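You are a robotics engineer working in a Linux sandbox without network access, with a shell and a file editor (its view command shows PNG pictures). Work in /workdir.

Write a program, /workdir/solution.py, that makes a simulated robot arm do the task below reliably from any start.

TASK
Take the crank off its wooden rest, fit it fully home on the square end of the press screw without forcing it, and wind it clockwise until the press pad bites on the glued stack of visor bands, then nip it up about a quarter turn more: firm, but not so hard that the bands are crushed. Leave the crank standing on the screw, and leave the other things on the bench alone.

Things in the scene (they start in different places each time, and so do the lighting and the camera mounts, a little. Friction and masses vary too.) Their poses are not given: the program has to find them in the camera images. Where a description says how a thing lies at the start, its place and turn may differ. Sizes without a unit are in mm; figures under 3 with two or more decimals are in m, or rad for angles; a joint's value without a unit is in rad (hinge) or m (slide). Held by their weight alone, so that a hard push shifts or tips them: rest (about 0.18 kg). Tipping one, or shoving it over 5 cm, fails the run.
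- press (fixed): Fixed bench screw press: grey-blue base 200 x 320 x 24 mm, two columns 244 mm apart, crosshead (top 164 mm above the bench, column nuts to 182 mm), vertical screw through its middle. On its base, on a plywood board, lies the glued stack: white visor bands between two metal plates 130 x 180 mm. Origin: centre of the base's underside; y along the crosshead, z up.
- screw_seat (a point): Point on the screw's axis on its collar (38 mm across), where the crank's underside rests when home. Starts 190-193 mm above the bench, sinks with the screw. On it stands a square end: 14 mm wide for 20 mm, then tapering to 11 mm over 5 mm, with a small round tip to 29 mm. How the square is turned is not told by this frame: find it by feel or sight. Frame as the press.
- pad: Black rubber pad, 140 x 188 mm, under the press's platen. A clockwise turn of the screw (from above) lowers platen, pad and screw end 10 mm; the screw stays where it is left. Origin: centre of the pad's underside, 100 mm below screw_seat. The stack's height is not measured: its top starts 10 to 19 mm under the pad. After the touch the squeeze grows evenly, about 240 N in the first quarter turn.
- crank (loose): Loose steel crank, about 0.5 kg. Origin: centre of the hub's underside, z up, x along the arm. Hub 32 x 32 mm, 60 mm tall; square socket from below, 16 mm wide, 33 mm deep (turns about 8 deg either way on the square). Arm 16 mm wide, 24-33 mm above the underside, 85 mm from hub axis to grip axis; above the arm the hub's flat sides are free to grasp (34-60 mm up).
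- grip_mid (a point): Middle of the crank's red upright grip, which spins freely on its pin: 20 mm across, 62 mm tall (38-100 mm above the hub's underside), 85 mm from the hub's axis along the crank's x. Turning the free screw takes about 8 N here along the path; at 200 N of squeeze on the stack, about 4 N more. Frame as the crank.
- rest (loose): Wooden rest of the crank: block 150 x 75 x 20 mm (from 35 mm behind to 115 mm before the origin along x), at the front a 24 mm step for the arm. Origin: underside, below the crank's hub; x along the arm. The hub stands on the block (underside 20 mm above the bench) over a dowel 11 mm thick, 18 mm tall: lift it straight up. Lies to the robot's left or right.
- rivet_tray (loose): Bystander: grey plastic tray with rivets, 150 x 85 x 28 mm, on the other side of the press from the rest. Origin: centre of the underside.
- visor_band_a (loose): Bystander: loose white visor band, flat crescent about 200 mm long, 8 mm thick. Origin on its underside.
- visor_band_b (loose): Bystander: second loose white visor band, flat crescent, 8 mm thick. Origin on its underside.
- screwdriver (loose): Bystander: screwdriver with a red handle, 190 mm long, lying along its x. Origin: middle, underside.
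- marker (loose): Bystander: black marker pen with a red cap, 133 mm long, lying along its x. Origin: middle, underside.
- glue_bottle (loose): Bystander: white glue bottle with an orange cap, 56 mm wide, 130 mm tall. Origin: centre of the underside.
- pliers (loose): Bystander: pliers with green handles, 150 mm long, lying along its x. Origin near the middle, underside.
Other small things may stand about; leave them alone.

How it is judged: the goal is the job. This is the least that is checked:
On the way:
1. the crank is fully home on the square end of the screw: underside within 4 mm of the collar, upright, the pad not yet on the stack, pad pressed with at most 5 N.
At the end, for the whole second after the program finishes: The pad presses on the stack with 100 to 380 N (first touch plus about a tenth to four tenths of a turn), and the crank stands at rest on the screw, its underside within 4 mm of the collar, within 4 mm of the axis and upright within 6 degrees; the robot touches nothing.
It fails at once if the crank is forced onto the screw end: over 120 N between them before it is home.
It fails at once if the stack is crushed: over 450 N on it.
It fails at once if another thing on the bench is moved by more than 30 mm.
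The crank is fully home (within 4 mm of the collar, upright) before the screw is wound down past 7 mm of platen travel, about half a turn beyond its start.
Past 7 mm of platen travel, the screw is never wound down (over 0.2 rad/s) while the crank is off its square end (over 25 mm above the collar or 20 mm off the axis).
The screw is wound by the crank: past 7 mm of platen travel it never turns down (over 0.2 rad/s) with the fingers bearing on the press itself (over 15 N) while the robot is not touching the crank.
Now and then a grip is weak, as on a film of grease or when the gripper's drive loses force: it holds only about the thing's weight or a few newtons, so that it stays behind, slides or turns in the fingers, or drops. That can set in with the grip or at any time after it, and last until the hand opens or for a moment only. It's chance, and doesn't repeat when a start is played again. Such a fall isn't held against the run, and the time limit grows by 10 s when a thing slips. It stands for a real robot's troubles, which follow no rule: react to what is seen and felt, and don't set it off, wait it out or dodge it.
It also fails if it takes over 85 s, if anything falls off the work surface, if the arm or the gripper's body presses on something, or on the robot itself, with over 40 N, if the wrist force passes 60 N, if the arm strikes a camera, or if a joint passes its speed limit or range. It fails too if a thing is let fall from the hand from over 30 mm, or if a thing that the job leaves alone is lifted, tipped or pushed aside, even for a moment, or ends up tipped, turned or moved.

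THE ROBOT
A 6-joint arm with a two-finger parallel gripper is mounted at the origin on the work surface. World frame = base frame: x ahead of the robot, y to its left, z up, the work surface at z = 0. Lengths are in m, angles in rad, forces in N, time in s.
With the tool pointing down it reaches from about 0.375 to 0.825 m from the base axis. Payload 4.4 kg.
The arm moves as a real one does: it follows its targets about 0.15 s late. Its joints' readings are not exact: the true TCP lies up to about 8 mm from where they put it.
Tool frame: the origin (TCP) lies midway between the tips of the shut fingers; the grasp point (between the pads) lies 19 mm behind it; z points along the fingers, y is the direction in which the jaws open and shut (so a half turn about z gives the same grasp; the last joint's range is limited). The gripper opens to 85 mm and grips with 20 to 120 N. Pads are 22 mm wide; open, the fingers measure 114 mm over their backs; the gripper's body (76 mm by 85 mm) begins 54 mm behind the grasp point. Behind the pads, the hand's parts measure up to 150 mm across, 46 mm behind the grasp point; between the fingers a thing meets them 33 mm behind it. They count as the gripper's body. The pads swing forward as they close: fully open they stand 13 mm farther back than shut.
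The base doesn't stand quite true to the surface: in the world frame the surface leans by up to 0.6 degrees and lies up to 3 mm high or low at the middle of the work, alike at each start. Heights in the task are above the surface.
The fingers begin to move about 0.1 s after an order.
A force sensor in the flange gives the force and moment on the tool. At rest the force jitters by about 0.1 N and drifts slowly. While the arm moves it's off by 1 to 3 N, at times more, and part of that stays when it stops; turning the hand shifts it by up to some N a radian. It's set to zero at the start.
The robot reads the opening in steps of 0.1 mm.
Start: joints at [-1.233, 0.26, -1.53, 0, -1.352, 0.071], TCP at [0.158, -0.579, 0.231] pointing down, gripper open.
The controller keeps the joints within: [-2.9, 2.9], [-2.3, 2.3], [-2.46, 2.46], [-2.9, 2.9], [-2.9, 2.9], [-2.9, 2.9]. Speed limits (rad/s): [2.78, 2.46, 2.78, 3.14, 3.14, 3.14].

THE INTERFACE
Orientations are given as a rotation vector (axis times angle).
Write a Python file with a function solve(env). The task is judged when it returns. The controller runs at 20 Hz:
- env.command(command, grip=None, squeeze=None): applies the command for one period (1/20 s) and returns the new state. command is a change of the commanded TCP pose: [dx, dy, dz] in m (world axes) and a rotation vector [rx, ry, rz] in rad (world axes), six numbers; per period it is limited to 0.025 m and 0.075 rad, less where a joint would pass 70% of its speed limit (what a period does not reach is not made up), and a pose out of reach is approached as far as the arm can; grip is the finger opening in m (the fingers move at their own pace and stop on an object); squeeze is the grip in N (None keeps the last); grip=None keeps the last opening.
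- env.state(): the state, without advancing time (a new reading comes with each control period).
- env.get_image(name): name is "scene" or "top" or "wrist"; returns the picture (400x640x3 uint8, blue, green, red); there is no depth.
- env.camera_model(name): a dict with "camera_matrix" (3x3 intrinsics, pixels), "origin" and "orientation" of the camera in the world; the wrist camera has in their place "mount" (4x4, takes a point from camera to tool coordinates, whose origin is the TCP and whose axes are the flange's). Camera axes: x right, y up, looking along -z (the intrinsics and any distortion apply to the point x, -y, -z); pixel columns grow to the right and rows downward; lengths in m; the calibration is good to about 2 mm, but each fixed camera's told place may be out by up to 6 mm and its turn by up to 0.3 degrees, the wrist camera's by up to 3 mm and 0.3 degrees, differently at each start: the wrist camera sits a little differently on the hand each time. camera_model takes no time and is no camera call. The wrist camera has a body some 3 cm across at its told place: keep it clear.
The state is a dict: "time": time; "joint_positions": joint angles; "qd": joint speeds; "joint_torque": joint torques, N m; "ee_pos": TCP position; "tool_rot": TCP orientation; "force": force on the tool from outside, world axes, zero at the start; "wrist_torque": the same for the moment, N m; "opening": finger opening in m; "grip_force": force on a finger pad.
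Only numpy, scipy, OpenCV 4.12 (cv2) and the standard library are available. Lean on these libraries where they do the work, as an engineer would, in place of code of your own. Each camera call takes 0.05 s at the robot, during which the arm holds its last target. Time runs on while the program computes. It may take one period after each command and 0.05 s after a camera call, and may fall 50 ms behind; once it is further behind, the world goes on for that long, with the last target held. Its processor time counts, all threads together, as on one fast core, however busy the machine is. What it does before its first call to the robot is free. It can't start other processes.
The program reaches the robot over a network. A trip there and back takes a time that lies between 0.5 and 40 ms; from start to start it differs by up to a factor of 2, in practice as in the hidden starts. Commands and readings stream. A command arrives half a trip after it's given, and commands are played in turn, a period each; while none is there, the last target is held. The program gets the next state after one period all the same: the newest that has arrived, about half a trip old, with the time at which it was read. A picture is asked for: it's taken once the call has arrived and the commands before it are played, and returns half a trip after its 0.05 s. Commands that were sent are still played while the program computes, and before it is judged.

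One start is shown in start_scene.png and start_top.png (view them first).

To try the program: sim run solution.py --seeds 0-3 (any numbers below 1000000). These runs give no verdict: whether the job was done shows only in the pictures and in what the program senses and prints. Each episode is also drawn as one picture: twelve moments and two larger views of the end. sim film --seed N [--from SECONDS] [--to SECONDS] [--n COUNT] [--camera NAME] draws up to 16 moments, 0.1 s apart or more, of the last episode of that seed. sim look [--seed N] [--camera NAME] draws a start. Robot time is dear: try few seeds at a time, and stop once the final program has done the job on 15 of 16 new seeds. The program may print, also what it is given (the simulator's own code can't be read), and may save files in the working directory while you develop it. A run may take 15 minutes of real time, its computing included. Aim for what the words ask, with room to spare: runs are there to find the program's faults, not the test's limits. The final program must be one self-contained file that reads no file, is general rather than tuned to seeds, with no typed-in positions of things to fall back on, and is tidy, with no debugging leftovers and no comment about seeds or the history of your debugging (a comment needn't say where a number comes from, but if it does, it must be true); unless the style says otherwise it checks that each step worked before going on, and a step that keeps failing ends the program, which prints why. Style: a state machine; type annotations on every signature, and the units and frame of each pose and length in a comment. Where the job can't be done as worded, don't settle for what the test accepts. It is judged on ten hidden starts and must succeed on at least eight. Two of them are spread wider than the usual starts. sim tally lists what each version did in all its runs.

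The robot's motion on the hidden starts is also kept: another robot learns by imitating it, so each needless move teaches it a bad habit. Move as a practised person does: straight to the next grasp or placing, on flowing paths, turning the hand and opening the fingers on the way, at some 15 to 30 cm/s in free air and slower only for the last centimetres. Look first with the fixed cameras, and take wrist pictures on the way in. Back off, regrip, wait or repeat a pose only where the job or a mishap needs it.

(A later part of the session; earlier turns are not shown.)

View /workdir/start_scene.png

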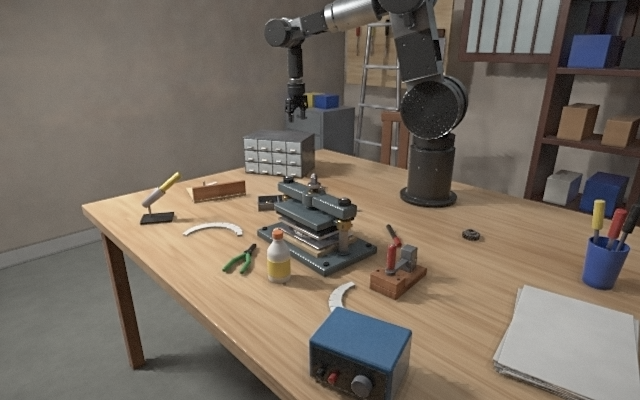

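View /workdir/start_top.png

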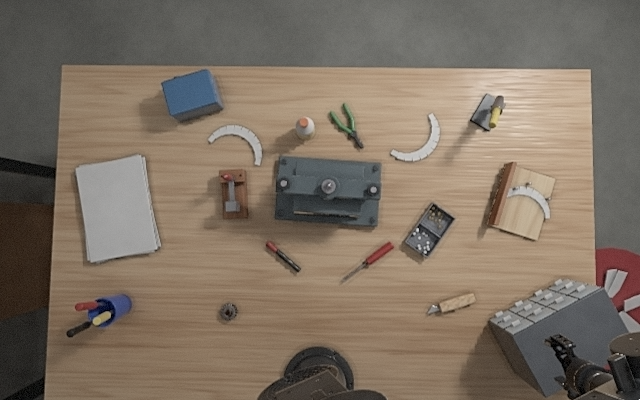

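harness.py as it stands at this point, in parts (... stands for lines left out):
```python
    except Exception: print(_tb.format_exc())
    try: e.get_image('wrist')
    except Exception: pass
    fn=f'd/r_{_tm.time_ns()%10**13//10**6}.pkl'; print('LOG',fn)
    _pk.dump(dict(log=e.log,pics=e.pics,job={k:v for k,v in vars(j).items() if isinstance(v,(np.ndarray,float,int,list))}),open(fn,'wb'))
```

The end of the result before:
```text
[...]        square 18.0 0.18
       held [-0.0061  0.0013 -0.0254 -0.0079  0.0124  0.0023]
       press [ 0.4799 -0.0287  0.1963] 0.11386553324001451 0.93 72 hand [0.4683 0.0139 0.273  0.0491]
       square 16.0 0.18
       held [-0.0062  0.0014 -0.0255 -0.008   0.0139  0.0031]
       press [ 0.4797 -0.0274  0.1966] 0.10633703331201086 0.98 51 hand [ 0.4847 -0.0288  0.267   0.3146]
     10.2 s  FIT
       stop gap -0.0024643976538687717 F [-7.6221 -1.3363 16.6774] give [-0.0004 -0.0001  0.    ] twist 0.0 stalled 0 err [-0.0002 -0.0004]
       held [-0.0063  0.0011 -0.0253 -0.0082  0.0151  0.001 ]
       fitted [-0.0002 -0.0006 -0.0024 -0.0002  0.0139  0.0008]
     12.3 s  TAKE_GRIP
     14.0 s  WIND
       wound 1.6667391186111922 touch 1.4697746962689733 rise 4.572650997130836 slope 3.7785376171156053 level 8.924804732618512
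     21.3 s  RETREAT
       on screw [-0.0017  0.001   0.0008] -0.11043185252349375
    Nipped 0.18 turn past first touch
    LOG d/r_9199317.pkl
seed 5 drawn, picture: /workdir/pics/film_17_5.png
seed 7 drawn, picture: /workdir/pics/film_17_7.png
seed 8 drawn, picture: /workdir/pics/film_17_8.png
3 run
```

```bash
cd /workdir; sed -i 's/^NIP_PUSH = 4.8 .*/NIP_PUSH = 5.1  # N more on the grip: the squeeze of about a quarter turn past first touch/' solution.py
cat > mkhook.py <<'E'
import sys
# usage: mkhook.py "STATE,delay,steps,opening" ... : overrides the finger order for some steps
F=[a.split(',') for a in sys.argv[1:]]
print(f'''
def HOOK(j,e):
    faults=[[a,float(b),int(c),float(d),None] for a,b,c,d in {F!r}]
    cmd=e.e.command
    class E2:
        def __getattr__(s,k): return getattr(real,k)
        def command(s,c,grip=None,squeeze=None):
            t=real.state()['time']
            for f in faults:
                if f[4] is not None and t>=f[4]+f[1] and f[2]>0:
                    f[2]-=1; grip=f[3]; print('   >>> fault',round(t,2))
            return cmd(c,grip=grip,squeeze=squeeze)
    real=e.e; e.e=E2()
    def wrapm(name):
        m=getattr(j,name)
        def w():
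            for f in faults:
                if f[0]==name and f[4] is None: f[4]=real.state()['time']
            return m()
        setattr(j,name,w)
    for n in set(f[0] for f in faults): wrapm(n)
''')
E
python3 mkhook.py carry,0.7,4,0.04 > h.py; ./go.sh 9-10 h.py | grep -v "  held\|press \[" ; python3 mkhook.py carry,0.4,1,0.0318 wind,2.2,4,0.05 > h.py; ./go.sh 7 h.py
```

```text
seed 9: stopped at 5.35 s: the force at the wrist passed 60 N (5.35 s, 0.05 s of it while the program computed)
  peaks (forces smoothed over 0.04 s; joint_speed as a share of its limit): {'wrist_N': 64.29, 'joint_speed': 0.15}
  printed:
      0.0 s  SURVEY
      0.1 s  GO_TO_CRANK
      2.0 s  TAKE_HUB
       crank [ 0.4711 -0.3287  0.0225 -0.2376  0.     -0.0007]
       crank [ 0.47   -0.3287  0.0221 -0.2554  0.0012 -0.0027]
      3.6 s  LIFT
      4.4 s  PUT_BACK
seed 10: ran (6.63 s, 0.07 s of it while the program computed)
  peaks (forces smoothed over 0.04 s; joint_speed as a share of its limit): {'wrist_N': 6.84, 'joint_speed': 0.24}
  printed:
      0.0 s  SURVEY
      0.1 s  GO_TO_CRANK
      1.8 s  TAKE_HUB
       crank [ 0.4494 -0.371   0.021  -0.0318  0.0004 -0.0015]
       crank [ 0.448  -0.3722  0.0214 -0.045   0.0018 -0.0038]
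      3.4 s  LIFT
      4.2 s  CARRY
       >>> fault 4.88
       >>> fault 4.93
       >>> fault 4.98
       >>> fault 5.03
      5.2 s  FIND_CRANK
    Stopped: the crank is lost
    LOG d/r_9265522.pkl
seed 9 drawn, picture: /workdir/pics/film_19_9.png
seed 10 drawn, picture: /workdir/pics/film_19_10.png
2 run
seed 7: ran (24.04 s, 0.07 s of it while the program computed)
  peaks (forces smoothed over 0.04 s; joint_speed as a share of its limit): {'wrist_N': 31.77, 'joint_speed': 0.44}
  printed:
      0.0 s  SURVEY
      0.1 s  GO_TO_CRANK
      2.6 s  TAKE_HUB
       crank [ 0.5602 -0.3469  0.0259  0.9127  0.     -0.0005]
       crank [ 0.5592 -0.346   0.0239  0.8894  0.0012 -0.003 ]
      4.2 s  LIFT
       held [-0.0056  0.0013 -0.0254 -0.003   0.0104  0.0016]
      5.0 s  CARRY
       >>> fault 5.46
       held [-0.0062  0.001  -0.0256 -0.0036  0.0156  0.0005]
       press [0.5957 0.0419 0.2107] -0.21734789312807248 0.52 52 hand [ 0.5995 -0.056   0.2805  0.1144]
       press [0.6023 0.0475 0.1874] -0.0854617143877164 0.42 52 hand [ 0.5995 -0.056   0.2805  0.1144]
       held [-0.0061  0.0009 -0.0255 -0.0033  0.015   0.0001]
       press [0.6047 0.0509 0.1979] -0.11288223749298212 0.99 72 hand [ 0.6011 -0.0329  0.2801  0.1117]
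       square 59.99999999999999 0.2
       held [-0.006   0.0011 -0.0254 -0.0033  0.0136  0.0009]
       press [0.6047 0.0508 0.1977] -0.11346846152996898 0.96 72 hand [ 0.6013 -0.0106  0.2745  0.1121]
       square 56.0 0.22
       held [-0.0062  0.0011 -0.0256 -0.0038  0.0162  0.0014]
       press [0.6046 0.0509 0.1977] -0.11576699658166804 0.99 72 hand [0.6032 0.0061 0.272  0.0887]
       square 54.0 0.2
       held [-0.0051  0.0015 -0.0247 -0.0033  0.0068  0.0015]
       press [0.6051 0.051  0.1976] -0.11082350241881674 1.0 52 hand [ 0.6073  0.0462  0.2696 -0.5629]
      8.2 s  FIT
       stop gap -0.0006904464849671887 F [-0.5069 -2.5428 13.0365] give [0. 0. 0.] twist 0.0 stalled 0 err [-0.0001 -0.0004]
       held [-0.0059  0.0007 -0.025  -0.0016  0.0168 -0.0029]
       fitted [-0.0009 -0.0006 -0.0011  0.0024  0.0152 -0.0035]
     10.1 s  TAKE_GRIP
     11.8 s  WIND
       >>> fault 14.03
       >>> fault 14.08
       >>> fault 14.13
       >>> fault 14.18
       lost False 0.029282 [-5.4047 -6.008   1.3456]
     14.3 s  RETAKE_GRIP
       on screw [-0.0002  0.0014  0.0018] -0.102898425202409
     16.8 s  WIND
       wound 1.5602890364063187 touch 1.3806479281375137 rise 5.312811359822864 slope 4.529587122287467 level 8.874182679282514
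     21.6 s  RETREAT
       on screw [-0.0002  0.0007  0.    ] -0.08194486633334819
    Nipped 0.17 turn past first touch
    LOG d/r_9378682.pkl
seed 7 drawn, picture: /workdir/pics/film_20_7.png
1 run
```

```bash
cd /workdir; sim film --seed 9 --from 3.4 --to 5.35 --n 16 --camera wrist;  sim film --seed 9 --from 3.8 --to 5.35 --n 8 --camera scene; ls -t d | head -3
```

View /workdir/pics/film_19_10.png

```text
picture: /workdir/pics/part_1_9.png
picture: /workdir/pics/part_2_9.png
r_9378682.pkl
r_9265522.pkl
r_9199317.pkl
```

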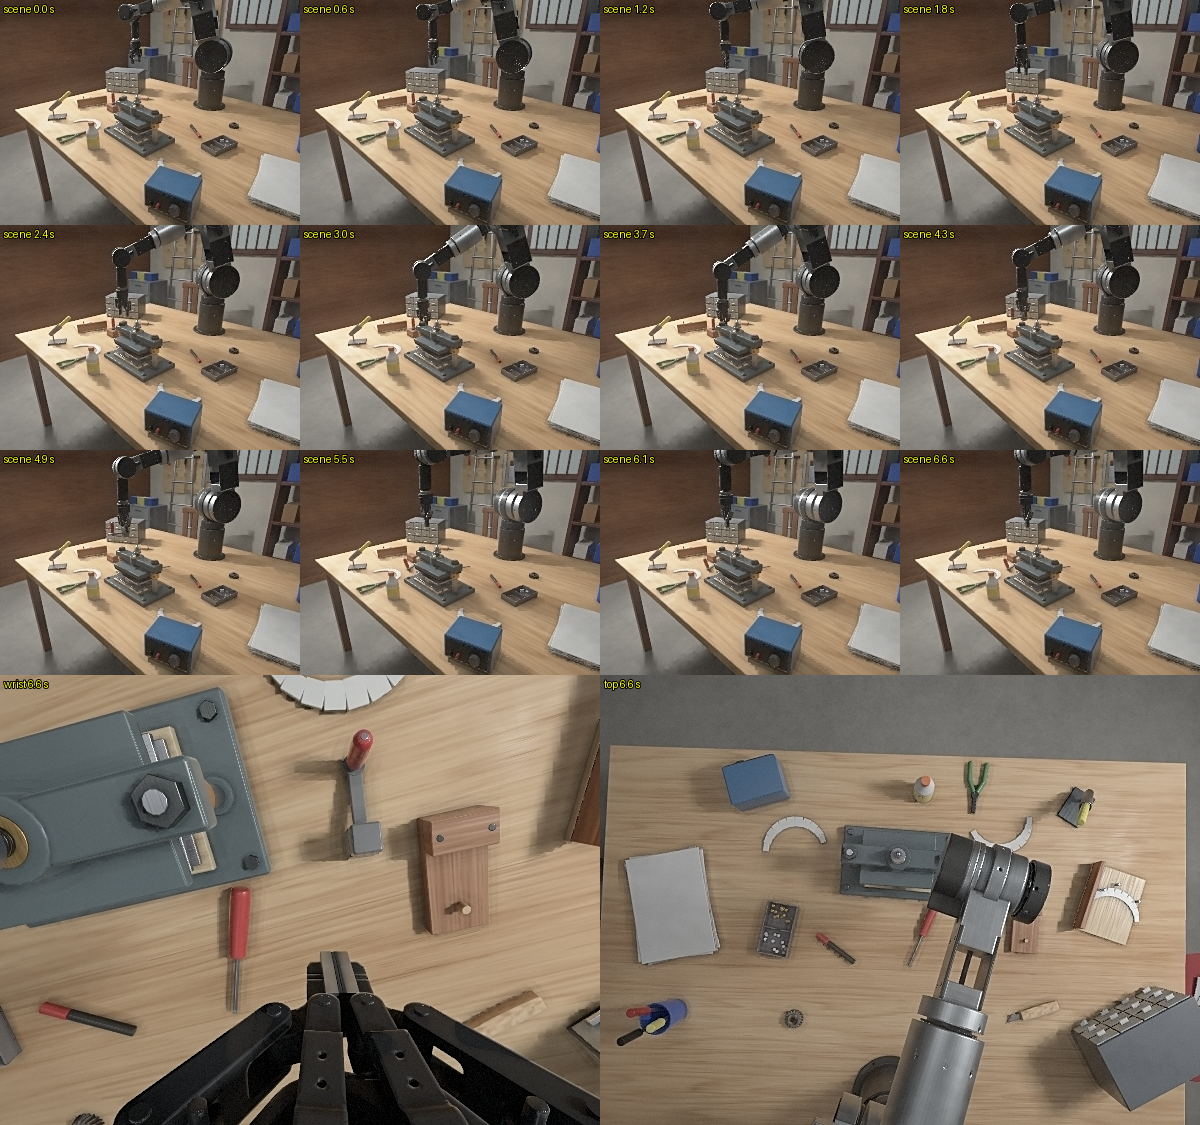

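View /workdir/pics/part_1_9.png

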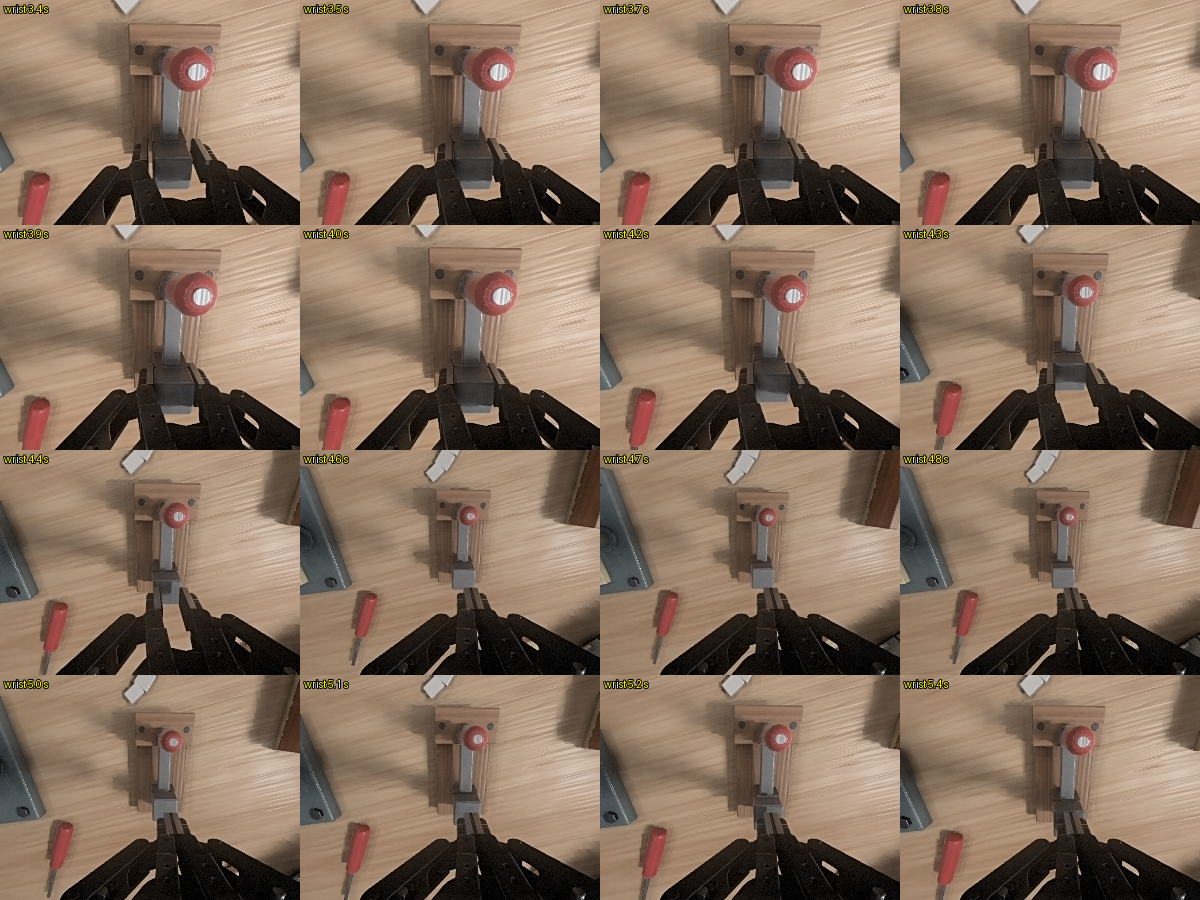

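```bash
cd /workdir; cp solution.py old1.py; python3 - <<'E'
import re
s=open('solution.py').read()
s=s.replace("        DBG.append((match.max(), *tops[i, j]))\n","").replace("DBG = []\n\n\n","")
i=s.index("def spot_crank");j=s.index("def locate_held_crank")
s=s[:i]+'''def match_crank(view: View, stance: Array, on_rest: bool) -> list[tuple[float, Array]]:
    """The likeliest poses, best first and with their scores, of a crank at the height and pitch of `stance`.

    It shows as a red spot at the end of grey steel, on the rest's brown wood or on the bare bench.
    """
    hub = [[x, y, z] for x in (-0.011, 0.011) for y in (-0.011, 0, 0.011) for z in (0.02, 0.06)]
    arm = [[x, y, 0.033] for x in np.arange(0.025, 0.066, 0.008) for y in (-0.003, 0.003)]
    grip = [[THROW, y, z] for y in (-0.004, 0.004) for z in (0.06, 0.075, 0.09)]
    beside = ([[x, y, 0] for x in (-0.028, 0.025, 0.035, 0.045, 0.055, 0.065) for y in (-0.031, 0.031)]
              + [[0.108, y, 0.024] for y in np.arange(-0.03, 0.031, 0.012)])
    beyond = ([[x, y, 0] for x in np.arange(-0.03, 0.12, 0.02) for y in (-0.052, 0.052)]
              + [[x, y, 0] for x in (-0.05, 0.135) for y in (-0.03, 0, 0.03)])
    parts = ((hub + arm, -0.14), (grip, 0.3), (beside, 0.1 * on_rest), (beyond, 0.0))  # m (crank frame), redness
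    red_spot = to_parent(stance, (THROW, 0, 0.075))
    points = to_parent(stance, np.vstack([part for part, _ in parts])) - red_spot
    pattern = np.concatenate([np.full(len(part), value) for part, value in parts])
    pattern = (pattern - pattern.mean()) / pattern.std()
    redness = view.redness()

    def best_match(pivots: Array, yaws: Array) -> tuple[float, Array]:
        """Correlation with the pattern, and pose, of the best crank with its red spot at one of the pivots (m)."""
        turns = Rotation.from_euler("z", yaws).inv().as_matrix()
        shown = sample(redness, view.project(pivots[:, None, None] + points @ turns)).clip(-0.2, 0.3)
        scores = (shown * pattern).mean(-1) / np.hypot(shown.std(-1), 0.02)
        i, j = np.unravel_index(scores.argmax(), scores.shape)
        return scores[i, j], np.r_[pivots[i] + (stance[:3] - red_spot) @ turns[j], wrap(yaws[j]), stance[4:]]

    width = GRIP_WIDTH * view.intrinsics[0, 0] / (view.eye[2] - red_spot[2])  # px, of the grip
    spots = cv2.GaussianBlur(redness, (0, 0), width / 4.5)
    spots -= cv2.blur(spots, (int(3 * width) | 1,) * 2)
    rows, columns = np.nonzero((spots == cv2.dilate(spots, np.ones((9, 9), np.uint8))) & (spots > 0.07))
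    pivots = view.on_level(np.c_[columns, rows], red_spot[2])
    pivots = pivots[(np.linalg.norm(pivots[:, :2], axis=1) < 0.92) & (pivots[:, 0] > 0)]
    rough = sorted(((*best_match(pivot[None], np.radians(np.arange(0, 360, 6))), pivot) for pivot in pivots),
                   key=lambda match: -match[0])
    matches = [best_match(pivot + grid(0.01, 0.002).reshape(-1, 3), pose[3] + np.radians(np.arange(-10, 11, 2)))
               for _, pose, pivot in rough[:5]]
    return sorted(matches, key=lambda match: -match[0])


def spot_crank(view: View) -> Array | None:
    """Rough pose of the crank on its rest from above."""
    matches = match_crank(view, ON_REST, on_rest=True)
    return matches[0][1] if matches and matches[0][0] > 0.8 else None


def fit_crank(view: View, guess: Array, span: float) -> tuple[Array, float]:
    """Pose of the standing crank in a wrist view, within `span` (m) of a guess, and its share of edges found."""
    outline = crank_outline(to_local(guess, view.eye))
    poses = [guess + make_pose((0, 0, 0), turn) for turn in (-0.12, -0.06, 0.0, 0.06, 0.12)]
    pose, _ = search_edges(view, outline[::2], poses, grid(span, 0.002))
    tilt = 0.03 if abs(guess[4]) > 0.1 else 0.003  # rad: how a leaning crank leans is less sure
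    return fit_edges(view, outline, pose, (0.02, 0.02, 0.01, 0.1, tilt, tilt))


def locate_crank(view: View, guess: Array, span: float) -> Array | None:
    """Pose of the standing crank in a wrist view, if it is within `span` (m) of a guess."""
    pose, support = fit_crank(view, guess, span)
    return pose if support > 0.65 and grip_likeness(view, pose[None])[0] > 0.1 else None


def locate_stray_crank(view: View) -> Array | None:
    """Pose of a crank that stands or leans anywhere in a wrist view, on its rest or on the bench."""
    fits = [fit_crank(view, pose, 0.008)
            for stance, on_rest in ((ON_REST, True), (STANDING, False), (LEANING, False))
            for score, pose in match_crank(view, stance, on_rest)[:2] if score > 0.5]
    pose, support = max(fits, key=lambda fit: fit[1], default=(None, 0.0))
    return pose if support > 0.7 else None


'''+s[j:]
s=s.replace("REST_TOP = 0.020  # m, the hub's underside above the bench when on the rest\n","")
s=s.replace('''CLOSED_FINGERS: Box''','''# The ways the crank comes to stand, as poses over the world's origin.
ON_REST = np.array([0.0, 0.0, 0.020, 0.0, 0.0, 0.0])
STANDING = np.zeros(6)  # on the bench
LEANING = np.array([0.0, 0.0, 0.0045, 0.0, 0.29, 0.0])  # on the hub's front edge and the arm's end

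CLOSED_FINGERS: Box''')
i=s.index("class BiteGauge");j=s.index("    def add(self, turn")
s=s[:i]+'''class BiteGauge:
    """Finds where the pad bites: the turn from which the push on the grip climbs."""

    def __init__(self) -> None:
        self.turns: list[float] = []  # rad, wound clockwise since the crank was fitted
        self.pushes: list[float] = []  # N, along the grip's path
        self.bite = LATEST_BITE  # rad, the turn at which the climb starts
        self.slope = NIP_SLOPE  # N/rad, of the climb
        self.rise = 0.0  # N, climbed so far

    @property
    def goal(self) -> float:
        """The turn (rad) at which the push will have climbed by NIP_PUSH."""
        return self.bite + NIP_PUSH / self.slope

    def add(self, turn: float, push: float) -> None:
        """Take a reading of the push (N) at a turn (rad)."""
        self.turns.append(turn)
        self.pushes.append(push)
        self._refit()

    def forget(self, count: int) -> None:
        """Drop the latest readings."""
        del self.turns[-count:], self.pushes[-count:]
        self._refit()

    def _refit(self) -> None:
        """Fit the readings with a level, the once-a-turn swing that a sensor offset gives, and a ramp."""
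        if len(self.turns) < 20 or self.turns[-1] < EARLIEST_BITE:
            self.bite, self.slope, self.rise = LATEST_BITE, NIP_SLOPE, 0.0
            return
        turns, pushes = np.array(self.turns), np.array(self.pushes)
        bites = np.arange(EARLIEST_BITE, min(turns.max() + 0.04, LATEST_BITE), 0.02)
        ramps = (turns[:, None] - bites).clip(0)
        basis = np.c_[np.ones(len(turns)), np.cos(turns), np.sin(turns)]
        solver = np.linalg.solve(basis.T @ basis + np.diag([0.0, 3.0, 3.0]), basis.T)
        bare = ramps - basis @ (solver @ ramps)
        prior = 0.5  # rad^2, the weight of the usual slope
        slopes = np.clip((pushes @ bare + prior * NIP_SLOPE) / (np.sum(ramps * bare, axis=0) + prior), 2.7, 5.5)
        free = pushes[:, None] - slopes * ramps
        levels = basis @ (solver @ free)
        best = np.argmin(np.sum(free * (free - levels), axis=0) + prior * (slopes - NIP_SLOPE) ** 2)
        self.bite, self.slope = bites[best], slopes[best]
        self.rise = float(np.mean((pushes - levels[:, best])[-4:]))


'''
s=s.replace("EARLIEST_TOUCH, LATEST_TOUCH = 0.9 * 2 * np.pi, 2.05 * 2 * np.pi  # rad of winding until the pad meets the stack","EARLIEST_BITE, LATEST_BITE = 0.9 * 2 * np.pi, 2.1 * 2 * np.pi  # rad of winding until the pad bites")
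s+='''# ----------------------------------------------------------------------------------- the job

class State(Enum):
    """The job's steps; each is carried out by the method of Job with the same name."""

    SURVEY = auto()
    GO_TO_CRANK = auto()
    TAKE_HUB = auto()
    LIFT = auto()
    CARRY = auto()
    FIT = auto()
    TAKE_GRIP = auto()
    WIND = auto()
    RETREAT = auto()
    DONE = auto()
    # After a mishap:
    CHECK_HOLD = auto()
    PUT_DOWN = auto()
    FIND_CRANK = auto()
    RETAKE_GRIP = auto()


class Job:
    """The state machine: each state's method does its step, checks it and names the next state."""

    MAX_VISITS = 6

    def __init__(self, env: Any) -> None:
        self.arm = Arm(env)
        self.press = np.zeros(6)  # pose of the press
        self.crank = np.zeros(6)  # pose of the crank where it last stood loose
        self.held = np.zeros(6)  # pose of the crank in the hand frame
        self.square = np.zeros(len(SQUARE_YAWS))  # summed evidence for each of SQUARE_YAWS
        self.square_views = 0
        self.fit_yaw = 0.0  # rad, world: the handiest of the four ways the crank fits the square end
        self.fitted = np.zeros(6)  # pose of the crank when it came home
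        self.wound = 0.0  # rad, clockwise since then
        self.gauge = BiteGauge()

    def run(self) -> None:
        """Step through the states until the job is done."""
        state, visits = State.SURVEY, Counter()
        while state is not State.DONE:
            visits[state] += 1
            if visits[state] > self.MAX_VISITS:
                raise JobFailed(f"{state.name} keeps failing")
            print(f"{self.arm.state['time']:5.1f} s  {state.name}")
            state = getattr(self, state.name.lower())()

    # What is known of the scene.

    @property
    def seat(self) -> Array:
        """The screw's seat before any winding (m, world)."""
        return to_parent(self.press, (0, 0, SEAT_Z))

    @property
    def home(self) -> Array:
        """Pose of the crank when home."""
        return make_pose(self.seat, self.fit_yaw)

    @property
    def hub_hold(self) -> Array:
        """Hand pose for grasping the hub where the crank stands; the hand leans only if the crank does."""
        tilt = self.crank[4:] * (abs(self.crank[4]) > 0.1)
        return np.r_[to_parent(self.crank, HUB_HOLD), self.crank[3], tilt]

    @property
    def carried(self) -> Array:
        """Pose of the held crank."""
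        return compose(self.arm.pose, self.held)

    def hand_for(self, crank: Array) -> Array:
        """Hand pose that brings the held crank to an upright pose; the socket's play takes up a slight tilt."""
        pitch = -self.held[4] if abs(self.held[4]) > 0.035 else 0.0
        hand = np.array([0, 0, 0, crank[3] - self.held[3], pitch, 0])
        return hand + make_pose(crank[:3] - to_parent(hand, self.held[:3]))

    def sight_held(self, view: View, hand: Array) -> bool:
        """Update how the crank sits in the hand from a wrist view taken at a hand pose; False if it is not seen."""
        held = locate_held_crank(view.seen_from(hand), self.held) if self.arm.holds(HUB_WIDTH) else None
        if held is not None:
            self.held = held
        return held is not None

    def sits_as(self, before: Array, shift: float, turn: float) -> bool:
        """Whether the crank sits within a shift (m) and a turn (rad) of an earlier pose in the hand frame."""
        return abs(self.held[2] - before[2]) < shift and abs(self.held[4] - before[4]) < turn

    def sight_press(self, view: View, hand: Array) -> None:
        """Update the press's pose, and the square end's turn, as far as they show past the held crank."""
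        crank = compose(hand, self.held)

        def blocked(points: Array) -> Array:
            """Which points (m, world) lie behind the crank or the fingers."""
            return (hidden(to_local(crank, points), to_local(crank, view.eye), CRANK_BOXES)
                    | hidden(to_local(hand, points), to_local(hand, view.eye), (CLOSED_FINGERS,)))

        for start in (press_from_columns(view, self.press), self.press):
            outline = PRESS_OUTLINE[~blocked(to_parent(start, PRESS_OUTLINE[:, :3]))]
            if len(outline) < 30 or not np.abs(start - self.press)[:3].max() < 0.025:
                continue
            pose, support = fit_edges(view, outline, start, (0.02, 0.02, 0.003, 0.02, 0.002, 0.002))
            if support > 0.72:
                self.press = pose
                square_end = np.vstack([circle(self.seat + (0, 0, z), 0.011, 8)[:, :3] for z in (0, TAPER_TOP)])
                if not blocked(square_end).any():
                    self.square += square_scores(view, self.seat)
                    self.square_views += 1
                    self.fit_yaw += wrap(SQUARE_YAWS[self.square.argmax()] - self.fit_yaw, np.pi / 2)
                return

    # Fetching the crank.

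    def survey(self) -> State:
        """Find the press and the crank with the top camera."""
        view, _ = self.arm.look("top")
        press, crank = spot_press(view), spot_crank(view)
        if press is None or crank is None:
            print(f"The top camera does not show the {'press' if press is None else 'crank'}")
            return State.SURVEY
        self.press, self.crank = press, crank
        return State.GO_TO_CRANK

    def go_to_crank(self) -> State:
        """Swing round the base to above the crank, high enough to pass over the press if it is in the way."""
        arm = self.arm
        start, hold = arm.target, self.hub_hold
        radii = np.linalg.norm([start[:2], hold[:2]], axis=1)
        bearings = np.arctan2([start[1], hold[1]], [start[0], hold[0]])
        length = np.hypot(np.ptp(radii), radii.mean() * np.ptp(bearings))  # m
        passes_press = (start[1] - self.press[1]) * (hold[1] - self.press[1]) < 0
        cruise = SEAT_Z + TIP_HEIGHT + 0.045 if passes_press else start[2]  # m, world z
        legs = []
        for share in np.linspace(0, max(0.0, 1 - 0.07 / length), 13)[1:]:
            radius, bearing = np.interp(share, (0, 1), radii), np.interp(share, (0, 1), bearings)
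            height = np.interp(share * length, (0, 0.15), (start[2], cruise))
            yaw = np.interp(share, (0, 0.85), (start[3], hold[3]))
            legs.append((make_pose((radius * np.cos(bearing), radius * np.sin(bearing), height), yaw), FAST))
        arm.plan(*legs, (raised(hold, 0.14), FAST), (raised(hold, 0.07), 0.17))
        arm.opening = OPEN
        arm.travel(lambda: np.linalg.norm(arm.pose[:3] - hold[:3]) < 0.185)
        return State.TAKE_HUB

    def take_hub(self) -> State:
        """Come down on the hub, correcting by two wrist pictures on the way, and close on it."""
        arm = self.arm
        found = locate_crank(arm.look()[0], self.crank, 0.022)
        if found is None:
            return State.FIND_CRANK
        self.crank = found
        arm.plan_descent(self.hub_hold)
        arm.travel(lambda: arm.pose[2] < found[2] + HUB_HOLD[2] + 0.11)
        closer = locate_crank(arm.look()[0], found, 0.004)
        self.crank = found if closer is None else closer
        if not arm.descend_and_grasp(self.hub_hold, HUB_WIDTH):
            return State.FIND_CRANK
        self.held = compose(invert(arm.pose), self.crank)
        return State.LIFT

    def lift(self) -> State:
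        """Draw the crank straight up off its dowel, and see that it comes along as it was taken."""
        arm = self.arm
        start, floor, taken = arm.target, arm.pose[2], self.held
        # The shoulder is slow to reverse, which would draw the hand towards the base: aim a little outwards at first.
        outwards = start + make_pose(0.005 * start[:3] * (1, 1, 0) / np.linalg.norm(start[:2]))
        arm.plan((raised(outwards, 0.005), 0.08), (raised(outwards, 0.02), 0.08),
                 (raised(start, 0.06), 0.18), (raised(start, 0.10), 0.2))
        while arm.pose[2] < floor + 0.008 and arm.moving:
            if arm.pose[2] > floor + 0.0005:  # squeezing sooner would press the crank down on the rest
                arm.squeeze = min(FIRM, arm.squeeze + 20)
            arm.advance()
        arm.squeeze = FIRM
        sound = self.sight_held(*arm.look()) and self.sits_as(taken, 0.005, 0.05)
        return State.CARRY if sound else State.CHECK_HOLD

    # Fitting it.

    def carry(self) -> State:
        """Bring the crank over the screw from the side, where it does not hide the square end, turning it to match."""
        arm = self.arm
        away = self.carried[:2] - self.seat[:2]  # m, world axes
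        abeam = np.copysign(1.8, away[1])  # rad, from the crank's arm to the side it comes in from
        view_yaw = self.press[3] + np.clip(wrap(np.arctan2(away[1], away[0]) - abeam - self.press[3]), -0.3, 0.3)
        side = np.array([np.cos(view_yaw + abeam), np.sin(view_yaw + abeam)])
        if not self.square_views:
            self.fit_yaw = (self.press[3] + view_yaw) / 2

        def over(offset: Array, height: float) -> Array:
            """Hand pose for the crank at a level offset from the seat and a height above it (m, world axes)."""
            return self.hand_for(make_pose(self.seat + np.r_[offset, height], view_yaw))

        def distance() -> float:
            """Of the crank from the screw's axis (m)."""
            return float(np.linalg.norm(self.carried[:2] - self.seat[:2]))

        if distance() > 0.15:
            gate = 0.11 * side
            short_of_press = gate + (away - gate) * min(1.0, 0.14 / np.linalg.norm(away - gate))
            arm.plan(*arm.route, (over(short_of_press, 0.035), FAST), (over(gate, 0.06), FAST),
                     (over(0.04 * side, 0.056), SLOW))
            arm.travel(lambda: distance() < 0.115 or not arm.holds(HUB_WIDTH))
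        elif self.square_views < 2 or distance() > 0.02:
            arm.plan((over(away, 0.056), SLOW), (over(0.07 * side, 0.056), SLOW))
            arm.travel(lambda: not arm.holds(HUB_WIDTH))

        for _ in range(5):
            view, hand = arm.look()
            if not self.sight_held(view, hand):
                return State.CHECK_HOLD
            arm.advance()
            self.sight_press(view, hand)
            if self.square_views:
                arm.plan((self.hand_for(raised(self.home, 0.048)), SLOW), (self.hand_for(raised(self.home, 0.038)), 0.028))
            if self.square_views >= 3:
                break
        if not self.square_views:
            print("The wrist camera does not show the screw's square end")
            return State.CARRY

        arm.travel(lambda: not arm.route)
        view, hand = arm.look()
        if not self.sight_held(view, hand):
            return State.CHECK_HOLD
        self.sight_press(view, hand)
        offset = compose(hand, self.held) - self.home
        lined_up = np.linalg.norm(offset[:2]) < 0.01 and offset[2] > TIP_HEIGHT + 0.003 and abs(offset[4]) < 0.07
        return State.FIT if lined_up else State.CARRY

    def lower_onto_square(self) -> bool:
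        """Lower the socket over the square end, giving way sideways; True if it is felt to land on the collar.

        If it sits on the taper it is turned, under light pressure, until it drops.
        """
        arm, home = self.arm, self.home
        height = compose(arm.target, self.held)[2] - home[2]  # m, commanded above home
        give, twist = np.zeros(3), 0.0  # m (world axes) and rad, added to home
        sense = np.copysign(1.0, self.press[3] - home[3])
        sweep = [0.35 * sense, -1.35 * sense]  # rad, the twists to feel through
        stalled = 0  # periods spent pressing
        for _ in range(int(10 / PERIOD)):
            gap = self.carried[2] - home[2]  # m, measured above home
            if gap > TIP_HEIGHT + 0.003:
                arm.tare()
            push = arm.force[2]
            if gap < 0.003 and push > 6:
                return True
            stalled += push > 5
            on_taper = stalled > 3 and SQUARE_TOP - 0.003 < gap < TAPER_TOP + 0.002
            if on_taper and sweep:
                twist += np.clip(sweep[0] - twist, -0.02, 0.02)
                if np.isclose(twist, sweep[0]):
                    sweep.pop(0)
                stalled = 4
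            if gap < -0.007 or stalled > 20 or not arm.holds(HUB_WIDTH):
                break
            sideways = np.array([-arm.moment[1], arm.moment[0], 0.0]) / SENSOR_HEIGHT  # N; steadier than arm.force
            give += 2.5e-5 * sideways * (1 - 2.5 / max(np.linalg.norm(sideways), 2.5))
            speed = np.interp(height, (-0.001, 0.003, 0.016, 0.02, 0.028, 0.034), (0.009, 0.035, 0.035, 0.02, 0.02, 0.028))
            height -= PERIOD * speed * np.clip((9 - push) / 7, -0.6, 1)
            goal = self.hand_for(home + make_pose(give + (0, 0, height), twist))
            arm.steer(arm.target + (goal - arm.target) * (0.5, 0.5, 1, 0.5, 0.5, 0.5))
        return False

    def fit(self) -> State:
        """Put the crank home and confirm that by a picture; else lift it clear for another try."""
        arm = self.arm
        landed = self.lower_onto_square()
        arm.steer(np.r_[arm.target[:2], arm.pose[2], arm.target[3:]])
        if not self.sight_held(*arm.look()) and not landed:
            return State.CHECK_HOLD
        crank = self.carried
        if crank[2] - self.seat[2] < 0.004 and np.linalg.norm(crank[:2] - self.seat[:2]) < 0.006:
            # The jaws centre the hub, so any sideways offset that the camera shows is the camera's own.
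            self.fitted = make_pose(to_parent(arm.pose, self.held[:3] * (1, 0, 1)), crank[3])
            return State.TAKE_GRIP
        arm.plan((raised(arm.target, self.seat[2] + 0.048 - crank[2]), 0.06))
        arm.travel()
        return State.CARRY

    # Winding.

    def take_grip(self) -> State:
        """Let go of the hub, slide the open fingers up and along the arm, and close on the grip."""
        arm = self.arm
        arm.release(HUB_WIDTH)
        arm.plan(*[(compose(self.fitted, make_pose(GRIP_HOLD * (share, 0, 1))), speed)
                   for share, speed in ((0.35, 0.16), (0.85, 0.16), (1.0, 0.06))])
        return State.WIND if arm.arrive_and_grasp(GRIP_WIDTH) else State.RETAKE_GRIP

    def wind(self) -> State:
        """Lead the grip clockwise round the screw, yielding across its path, until the stack is nipped."""
        arm, gauge = self.arm, self.gauge
        start, yaw = self.wound, arm.target[3]
        centre = np.r_[self.fitted[:2], arm.pose[2] + SINK * start]  # m, world: of the TCP's helix at no turn
        ordered, rate = start, 0.0  # rad and rad/s, of the commanded winding
        give = np.array([0.0, 0.0, -0.002])  # m, world axes: the correction built up so far
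        radial = 0.0  # N, on the hand away from the screw
        slack = 0  # periods for which the grip has not resisted
        while self.wound < LATEST_BITE + NIP_PUSH / NIP_SLOPE and gauge.rise < 1.3 * NIP_PUSH:
            remaining = gauge.goal - self.wound
            if remaining < 0.04 and gauge.rise > 0.7 * NIP_PUSH:
                break
            braking = np.sqrt(3.2 * max(0.0, remaining - 1.2 * LAG * rate))
            rate = min(WIND_RATE, rate + 0.16, max(0.2, braking))
            ordered += rate * PERIOD
            outward, backward, _ = rotation(make_pose(centre, self.fitted[3] - ordered)).T
            point = centre + THROW * outward - (0, 0, SINK * self.wound)
            point += give + friction_lead(point, 0.04 * outward - backward) + 4e-5 * radial * outward
            arm.squeeze = min(FIRM, arm.squeeze + 10)
            arm.steer(make_pose(point, yaw))

            offset = arm.pose[:3] - centre
            self.wound += wrap(self.fitted[3] - np.arctan2(offset[1], offset[0]) - self.wound)
            axes = rotation(make_pose(centre, self.fitted[3] - self.wound))
            radial, push, lift = arm.force @ axes
            too_high = offset[2] + SINK * self.wound  # m; left alone it would draw the crank up off the collar
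            give += axes @ (1.5e-5 * radial, 0, 1.5e-5 * lift - 0.09 * too_high)

            driving = self.wound > start + 0.4  # the socket's play is taken up
            slack = slack + 1 if driving and push < 4.5 else 0
            if slack > 3 or not arm.holds(GRIP_WIDTH) or np.linalg.norm(arm.force) > 40 or ordered - self.wound > 0.8:
                gauge.forget(4)
                return State.RETAKE_GRIP
            if driving and not slack and abs(radial) < 25:
                gauge.add(self.wound, push)
        return State.RETREAT

    def rise_and_see(self) -> Array:
        """Let go of the grip, rise clear of it, and return the crank's pose on the screw."""
        arm = self.arm
        arm.release(GRIP_WIDTH)
        seat = self.fitted[:3] - (0, 0, SINK * self.wound)
        arm.plan((make_pose((*arm.target[:2], seat[2] + CAP_Z + 0.03), arm.target[3]), 0.16))
        arm.travel()
        for _ in range(3):
            crank = locate_fitted_crank(arm.look()[0], seat)
            if crank is not None and crank[2] - seat[2] < 0.008:
                self.wound += wrap(self.fitted[3] - self.wound - crank[3])
                return crank
        raise JobFailed("the crank is not seen standing home on the screw")

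    def retreat(self) -> State:
        """Let go, rise clear, and check that the crank stands on the screw and that the pad has bitten."""
        self.rise_and_see()
        if self.gauge.rise < 0.5 * NIP_PUSH:
            raise JobFailed("the pad was not felt to bite on the stack")
        print(f"Done after {self.wound / (2 * np.pi):.2f} turns: the nip added {self.gauge.rise:.1f} N at the grip")
        return State.DONE

    # After a mishap.

    def check_hold(self) -> State:
        """The crank has slipped: stop, and carry on only if it now sits still and deep enough in the fingers."""
        arm = self.arm
        arm.steer(arm.target)
        arm.pause(3)
        if self.sight_held(*arm.look()):
            before = self.held
            arm.pause(3)
            still = self.sight_held(*arm.look()) and self.sits_as(before, 0.0015, 0.02)
            if still and self.held[2] > -0.042 and abs(self.held[4]) < 0.55:
                if self.carried[2] < self.crank[2] + 0.06:
                    arm.plan((raised(arm.target, 0.06), 0.15))
                return State.CARRY
        arm.pause(4)
        return State.FIND_CRANK if arm.state["opening"] < 0.012 else State.PUT_DOWN

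    def put_down(self) -> State:
        """Stand a badly held crank back where it was taken from, so that it can be grasped afresh."""
        arm = self.arm
        place = self.hand_for(self.crank) if abs(self.held[4]) < 0.55 else self.hub_hold

        def emptied() -> bool:
            """Whether the crank has left the fingers."""
            return arm.state["opening"] < GRIP_WIDTH

        if np.linalg.norm(place[:2] - arm.pose[:2]) > 0.06:
            cruise = max(arm.target[2], self.seat[2] + 0.1)  # m, world z
            arm.plan((raised(arm.target, cruise - arm.target[2]), 0.15), (raised(place, cruise - place[2]), FAST),
                     (raised(place, 0.07), 0.17))
        else:
            arm.plan((raised(place, max(0.03, arm.target[2] - place[2])), SLOW))
        arm.travel(emptied)
        if not emptied():
            arm.tare()
            arm.plan((raised(place, self.hub_hold[2] - place[2] - 0.002), 0.025))
            arm.follow(lambda: emptied() or arm.force[2] > 7)
        arm.steer(np.r_[arm.target[:2], arm.pose[2], arm.target[3:]])
        return State.FIND_CRANK

    def find_crank(self) -> State:
        """Open the hand and look for the crank: where it stood, on the screw, or wherever it has fallen."""
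        arm = self.arm
        arm.release(HUB_WIDTH)
        if np.linalg.norm(arm.pose[:2] - self.hub_hold[:2]) < 0.05:
            arm.plan((raised(arm.target, max(0.0, self.hub_hold[2] + 0.07 - arm.target[2])), 0.15))
            arm.travel()
            found = locate_crank(arm.look()[0], self.crank, 0.016)
            if found is not None:
                self.crank = found
                return State.TAKE_HUB

        lookout = make_pose((*arm.target[:2], self.seat[2] + CAP_Z + 0.04), arm.target[3])
        for step_back in (0.0, 0.1):  # m; the fingers hide what lies behind the hand
            arm.plan((compose(lookout, make_pose((-step_back, 0, 0))), 0.2))
            arm.travel()
            view, _ = arm.look()
            on_screw = locate_fitted_crank(view, self.seat)
            if on_screw is not None and on_screw[2] - self.seat[2] < 0.008:
                self.fitted = make_pose(on_screw[:3], on_screw[3])
                return State.RETAKE_GRIP
            found = locate_stray_crank(view) if on_screw is None else on_screw
            if found is not None:
                self.crank = found
                hold = self.hub_hold
                height = arm.target[2] - hold[2]  # m
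                arm.plan((raised(hold, height), 0.2), (raised(hold, min(height, 0.12)), 0.2))
                arm.travel(lambda: not arm.route)
                return State.TAKE_HUB
        raise JobFailed("the crank has fallen and is not seen standing anywhere it can be grasped")

    def retake_grip(self) -> State:
        """Find the grip that has slipped away and come down on it again."""
        arm = self.arm
        crank = self.rise_and_see()
        if self.gauge.rise > 0.8 * NIP_PUSH:
            return State.RETREAT
        on_screw = make_pose(self.fitted[:3] - (0, 0, SINK * self.wound), crank[3])
        hold = make_pose(to_parent(on_screw, GRIP_HOLD), arm.target[3])
        return State.WIND if arm.descend_and_grasp(hold, GRIP_WIDTH) else State.RETAKE_GRIP


def solve(env: Any) -> None:
    """Do the job, or print why it cannot be done."""
    try:
        Job(env).run()
    except JobFailed as reason:
        print(f"Stopped: {reason}")
'''
i=s.index("    def grasp(self");j=s.index("    def release(")
s=s[:i]+'''    def pause(self, periods: int) -> None:
        """Let so many periods pass."""
        for _ in range(periods):
            self.advance()

    def arrive_and_grasp(self, width: float) -> bool:
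        """End the route and close on a thing of that width (m); True if it is held.

        The fingers close softly, since the pads push down as they shut.
        """
        goal = self.route[-1][0] if self.route else self.trail[-1]
        if not self.follow(lambda: np.linalg.norm(self.pose[:3] - goal[:3]) < 0.025):
            return False
        self.opening = width + 0.012
        if not self.follow():
            return False
        self.tare()
        self.opening, self.squeeze = width + 0.006, GENTLE
        for _ in range(12):
            self.opening = max(0.0, self.opening - 0.002)
            self.advance()
            if self.state["grip_force"] > 8:
                break
        self.opening = 0.0
        return self.holds(width)

    def descend_and_grasp(self, hold: Array, width: float) -> bool:
        """Come down to a hand pose and close on a thing of that width (m); True if it is held."""
        self.plan_descent(hold)
        return self.arrive_and_grasp(width)

'''+s[j:]
s=s.replace('''        """Plan to come straight down to a hand pose, slowing as it nears."""
        stages = ((0.06, 0.17), (0.015, 0.13))  # m above the pose, m/s
        self.plan(*[(raised(hold, height), speed) for height, speed in stages if self.trail[-1][2] > hold[2] + height],
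                  (hold, 0.06))''','''        """Plan to come over a hand pose and straight down to it, slowing as it nears."""
        height = self.trail[-1][2] - hold[2]  # m
        self.plan((raised(hold, min(height, 0.06)), 0.17), (raised(hold, min(height, 0.015)), 0.13), (hold, 0.06))''')
s=s.replace("self.opening, self.squeeze = OPEN, 20.0","self.opening, self.squeeze = OPEN, GENTLE").replace("0.085, 20.0  # m and N","self.state[\"opening\"], GENTLE  # m and N")
s=s.replace("TURN_RATE = 1.1  # rad/s, of the hand\n","TURN_RATE = 1.1  # rad/s, of the hand\nWIND_RATE = 1.6  # rad/s, of the crank\nGENTLE, FIRM = 20.0, 75.0  # N, the squeeze for closing and for holding\n")
s=s.replace("CAP_Z, CAP_RADIUS =","CRANK_BOXES = (HUB_FOOT, HUB_HEAD, ARM, GRIP)\nCAP_Z, CAP_RADIUS =").replace("eye, (HUB_FOOT, HUB_HEAD, ARM, GRIP))]","eye, CRANK_BOXES)]")
s=s.replace('''            before = self.loads[0][:3]
            self.advance()
            if np.linalg.norm(self.state["force"] - before) > 20 and np.linalg.norm(self.force) > 20:''','''            self.advance()
            jump = np.linalg.norm(self.loads[-1][:3] - self.loads[0][:3])  # N
            if jump > 20 and np.linalg.norm(self.loads[-1][:3]) > np.linalg.norm(self.loads[0][:3]) + 5:''')
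i=s.index("def locate_fitted_crank");j=s.index("def press_from_columns")
s=s[:i]+'''def locate_fitted_crank(view: View, seat: Array) -> Array | None:
    """Pose of a crank that stands, turned any way, on the screw's seat (m, world) or on its taper."""
    fits = []
    for height in (0.0, SQUARE_TOP + 0.003):
        poses = np.array([(*(seat + shift + (0, 0, height)), yaw, 0, 0) for shift in grid(0.002, 0.002).reshape(-1, 3)
                          for yaw in np.radians(np.arange(-180, 180, 1.5))])
        likeness = grip_likeness(view, poses)
        if likeness.max() > 0.2:
            guess = poses[likeness.argmax()]
            outline = crank_outline(to_local(guess, view.eye))
            fits.append(fit_edges(view, outline, guess, (0.001, 0.001, 0.002, 0.05, 0.003, 0.003)))
    return max(fits, key=lambda fit: fit[1], default=(None, 0.0))[0]


'''+s[j:]
open('solution.py','w').write(s)
E
cat > harness.py <<'E'

# ---- dev harness
import pickle as _pk, time as _tm, traceback as _tb
np.set_printoptions(precision=4,suppress=True,linewidth=220)
_SUP=[]
_fe=fit_edges
def fit_edges(*a):
    r=_fe(*a); _SUP.append(round(r[1],2)); return r
def _trace(name,f):
    def w(*a):
        _SUP.clear(); r=f(*a)
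        if VERB or r is None or name in('stray',): print('     ',name,r,_SUP)
        else: _MIN.setdefault(name,[]).append(max(_SUP))
        return r
    return w
_MIN={}
VERB=globals().get('VERB',False)
locate_crank=_trace('crank',locate_crank); locate_held_crank=_trace('held',locate_held_crank); locate_stray_crank=_trace('stray',locate_stray_crank); locate_fitted_crank=_trace('onscrew',locate_fitted_crank)
_sq=square_scores; _SQ=[]
def square_scores(*a):
    r=_sq(*a); _SQ.append(int(round(np.degrees(SQUARE_YAWS[r.argmax()])))); return r
class _Env:
    def __init__(s,e): s.e=e; s.log=[]; s.pics=[]; s.job=None
    def state(s): return s.e.state()
    def camera_model(s,n): return s.e.camera_model(n)
    def command(s,c,grip=None,squeeze=None):
        r=s.e.command(c,grip=grip,squeeze=squeeze); a=s.job.arm
        s.log.append(dict(r,target=a.target+np.r_[c[:3],0,0,0],trim=np.zeros(3),zero=a.zero[:3].copy(),grip=grip,squeeze=squeeze,cmd=np.array(c))); return r
    def get_image(s,n):
        a=s.e.state(); im=s.e.get_image(n); s.pics.append((n,im,a,s.e.state(),s.e.camera_model(n),s.job.press.copy(),s.job.crank.copy(),s.job.held.copy())); return im
def solve(env):
    e=_Env(env); j=Job(e); e.job=j
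    try:
        if 'HOOK' in globals(): HOOK(j,e)
        j.run()
    except JobFailed as r: print('Stopped:',r)
    except Exception: print(_tb.format_exc())
    finally:
        fn=f'd/r_{_tm.time_ns()%10**13//10**6}.pkl'; g=j.gauge
        print('LOG',fn,'squares',_SQ,'min support',{k:min(v) for k,v in _MIN.items()})
        print('   held',j.held,'fitted-home',(j.fitted-j.home)[:4],'bite',round(g.bite/6.283,2),'slope',round(g.slope,2),'level',round(np.median(g.pushes or [0]),1))
        j.centre=j.fitted[:3]+GRIP_HOLD*[0,0,1]
        _pk.dump(dict(log=e.log,pics=e.pics,job={k:v for k,v in vars(j).items() if isinstance(v,(np.ndarray,float,int,list))}),open(fn,'wb'))
E
cat > t.py <<'E'
from lib import *
import glob,time,solution
sup=[];fe=solution.fit_edges
def f(*a):
    r=fe(*a);sup.append(round(r[1],2));return r
solution.fit_edges=f
P=pickle.load(open('d/r_9265522.pkl','rb'))['pics'];v,h=view_of(P[-1]);t=time.time();print('stray',locate_stray_crank(v),sup,time.time()-t)
cv2.imwrite('m.png',P[-1][1])
for fn in sorted(glob.glob('d/r_*.pkl')):
    D=pickle.load(open(fn,'rb'));P=D['pics'];J=D['job']
    sup.clear();v,h=view_of(P[0]);a=spot_crank(v);v,h=view_of(P[1]);b=locate_stray_crank(v);print(fn,'top',a[:4],'stray',b,sup)
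    if len(P)>8 and 'fitted' in J and J['wound']>1:
        sup.clear();v,h=view_of(P[-1]);seat=J['fitted'][:3]-[0,0,SINK*J['wound']];t=time.time();k=locate_fitted_crank(v,seat);print('     onscrew',k[:3]-seat,sup,round(time.time()-t,3))
    if len(P)>6:
        sup.clear();v,h=view_of(P[5]);t=time.time();k=locate_held_crank(v.seen_from(h),P[5][7]+[0,0,-.015,0,.2,0]);print('     wide',k-P[6][7] if k is not None else None,sup,round(time.time()-t,3))
E
python3 t.py
```

```text
stray [ 0.526  -0.2458  0.0263 -0.2595  0.2977  0.0163] [0.66, 0.23, 0.63, 0.2, 0.74, 0.16] 0.2584667205810547
d/r_7676722.pkl top [0.3428 0.358  0.02   0.1047] stray [ 0.3369  0.357   0.0256  0.1511  0.0004 -0.0001] [0.88, 0.2, 0.8, 0.23, 0.73, 0.17]
     wide [ 0.0004 -0.0001  0.0003  0.0012 -0.0043 -0.0023] [0.44, 0.76, 0.77, 0.53, 0.77] 0.111
d/r_7900751.pkl top [0.3698 0.2636 0.02   0.2094] stray [ 0.3626  0.2641  0.023   0.2121  0.0001 -0.0009] [0.87, 0.33, 0.85, 0.06, 0.84, 0.12]
     wide [ 0.     -0.0001  0.0001 -0.0004 -0.0003 -0.0014] [0.59, 0.78, 0.62, 0.5, 0.77] 0.107
d/r_7914848.pkl top [ 0.5741 -0.2226  0.02   -0.1396] stray [ 0.5818 -0.2281  0.0233 -0.1988  0.0005  0.0011] [0.92, 0.18, 0.86, 0.34, 0.64, 0.25]
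     wide [ 0.0002 -0.0002  0.0002  0.0054 -0.0024  0.0013] [0.51, 0.85, 0.85, 0.84, 0.83] 0.112
d/r_8455939.pkl top [ 0.5597  0.2324  0.02   -0.0349] stray [0.542  0.2306 0.0152 0.0069 0.2815 0.0291] [0.85, 0.84, 0.8, 0.76, 0.74, 0.89]
d/r_8456249.pkl top [0.4235 0.3003 0.02   0.4189] stray [ 0.4225  0.3099  0.0249  0.3219  0.0002 -0.0005] [0.86, 0.27, 0.65, 0.3, 0.67, 0.54]
d/r_8457327.pkl top [0.3698 0.2636 0.02   0.2094] stray [ 0.3626  0.2641  0.0237  0.2168 -0.0002 -0.0005] [0.88, 0.53, 0.21, 0.14, 0.72, 0.12]
d/r_8523249.pkl top [0.3698 0.2636 0.02   0.2094] stray [ 0.3626  0.2641  0.0237  0.2168 -0.0002 -0.0005] [0.88, 0.53, 0.21, 0.14, 0.72, 0.12]
     onscrew [ 0.0018 -0.0001  0.0019] [0.74] 0.031
     wide [ 0.0001 -0.      0.0005  0.0016 -0.0009 -0.001 ] [0.28, 0.85, 0.84, 0.85, 0.56] 0.111
d/r_8667440.pkl top [0.4153 0.3608 0.02   0.1396] stray [ 0.4088  0.3613  0.0065  0.1947 -0.0001  0.0003] [0.75, 0.21, 0.77, 0.25, 0.67, 0.12]
     wide [ 0.0004 -0.      0.0004 -0.0019 -0.0041 -0.0053] [0.5, 0.79, 0.78, 0.79, 0.81] 0.109
d/r_8673207.pkl top [0.4235 0.3003 0.02   0.4189] stray [ 0.4225  0.3098  0.0249  0.3233  0.0001 -0.0002] [0.86, 0.3, 0.72, 0.33, 0.71, 0.74]
     onscrew [ 0.0019 -0.0005  0.001 ] [0.83] 0.033
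     wide [ 0.0007  0.0001  0.0007  0.0092 -0.0063  0.0046] [0.49, 0.83, 0.83, 0.83, 0.57] 0.111
d/r_8674707.pkl top [ 0.5597  0.2324  0.02   -0.0349] stray [ 0.5612  0.2298  0.0221  0.0222  0.     -0.0008] [0.88, 0.87, 0.76, 0.78, 0.68, 0.84]
     onscrew [ 0.0001 -0.0002  0.0005] [0.84, 0.38] 0.037
     wide [ 0.0008  0.      0.0004  0.0065 -0.0078  0.0021] [0.29, 0.68, 0.51, 0.71, 0.6] 0.096
d/r_8678756.pkl top [ 0.3958  0.4093  0.02   -0.6632] stray [ 0.3988  0.4118  0.0259 -0.6142  0.0005  0.0011] [0.92, 0.91, 0.65, 0.68, 0.66, 0.73]
     onscrew [-0.0009 -0.0008  0.0013] [0.82, 0.36] 0.049
     wide [ 0.0003  0.0001  0.0002  0.0065 -0.0032  0.0057] [0.44, 0.76, 0.76, 0.57, 0.71] 0.116
d/r_9185586.pkl top [ 0.5613 -0.3482  0.02    0.9774] stray [ 0.5583 -0.3517  0.0072  0.9141 -0.0005 -0.0006] [0.7, 0.4, 0.73, 0.08, 0.12, 0.18]
     onscrew [-0.0001  0.0003  0.0003] [0.67] 0.032
     wide [-0.0001  0.     -0.     -0.0001  0.0007  0.0003] [0.59, 0.79, 0.75, 0.72, 0.59] 0.096
d/r_9196174.pkl top [0.4153 0.3608 0.02   0.1396] stray [ 0.4159  0.3628  0.0231  0.1741  0.0001 -0.0002] [0.84, 0.23, 0.73, 0.22, 0.65, 0.64]
     onscrew [-0.0005  0.     -0.0003] [0.63] 0.032
     wide [ 0.      0.      0.0001 -0.     -0.0001 -0.0002] [0.32, 0.8, 0.8, 0.82, 0.54] 0.117
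d/r_9199317.pkl top [ 0.3802  0.328   0.02   -0.1745] stray [ 0.3827  0.3353  0.0258 -0.1624  0.0006  0.0007] [0.97, 0.96, 0.81, 0.79, 0.79, 0.69]
     onscrew [-0.0018  0.0008  0.0007] [0.84, 0.36] 0.038
     wide [ 0.      0.     -0.      0.     -0.0003  0.0002] [0.28, 0.81, 0.77, 0.56, 0.66] 0.102
d/r_9265522.pkl top [ 0.4483 -0.3733  0.02    0.0698] stray [ 0.4494 -0.3709  0.0208 -0.0318  0.0004 -0.0009] [0.89, 0.89, 0.75, 0.8, 0.75, 0.21]
d/r_9378682.pkl top [ 0.5613 -0.3482  0.02    0.9774] stray [ 0.5602 -0.3469  0.0259  0.9128  0.     -0.0006] [0.74, 0.55, 0.73, 0.1, 0.16, 0.15]
     onscrew [-0.0001  0.0007  0.0004] [0.72] 0.038
     wide [0. 0. 0. 0. 0. 0.] [0.45, 0.69, 0.69, 0.66, 0.57] 0.115
```

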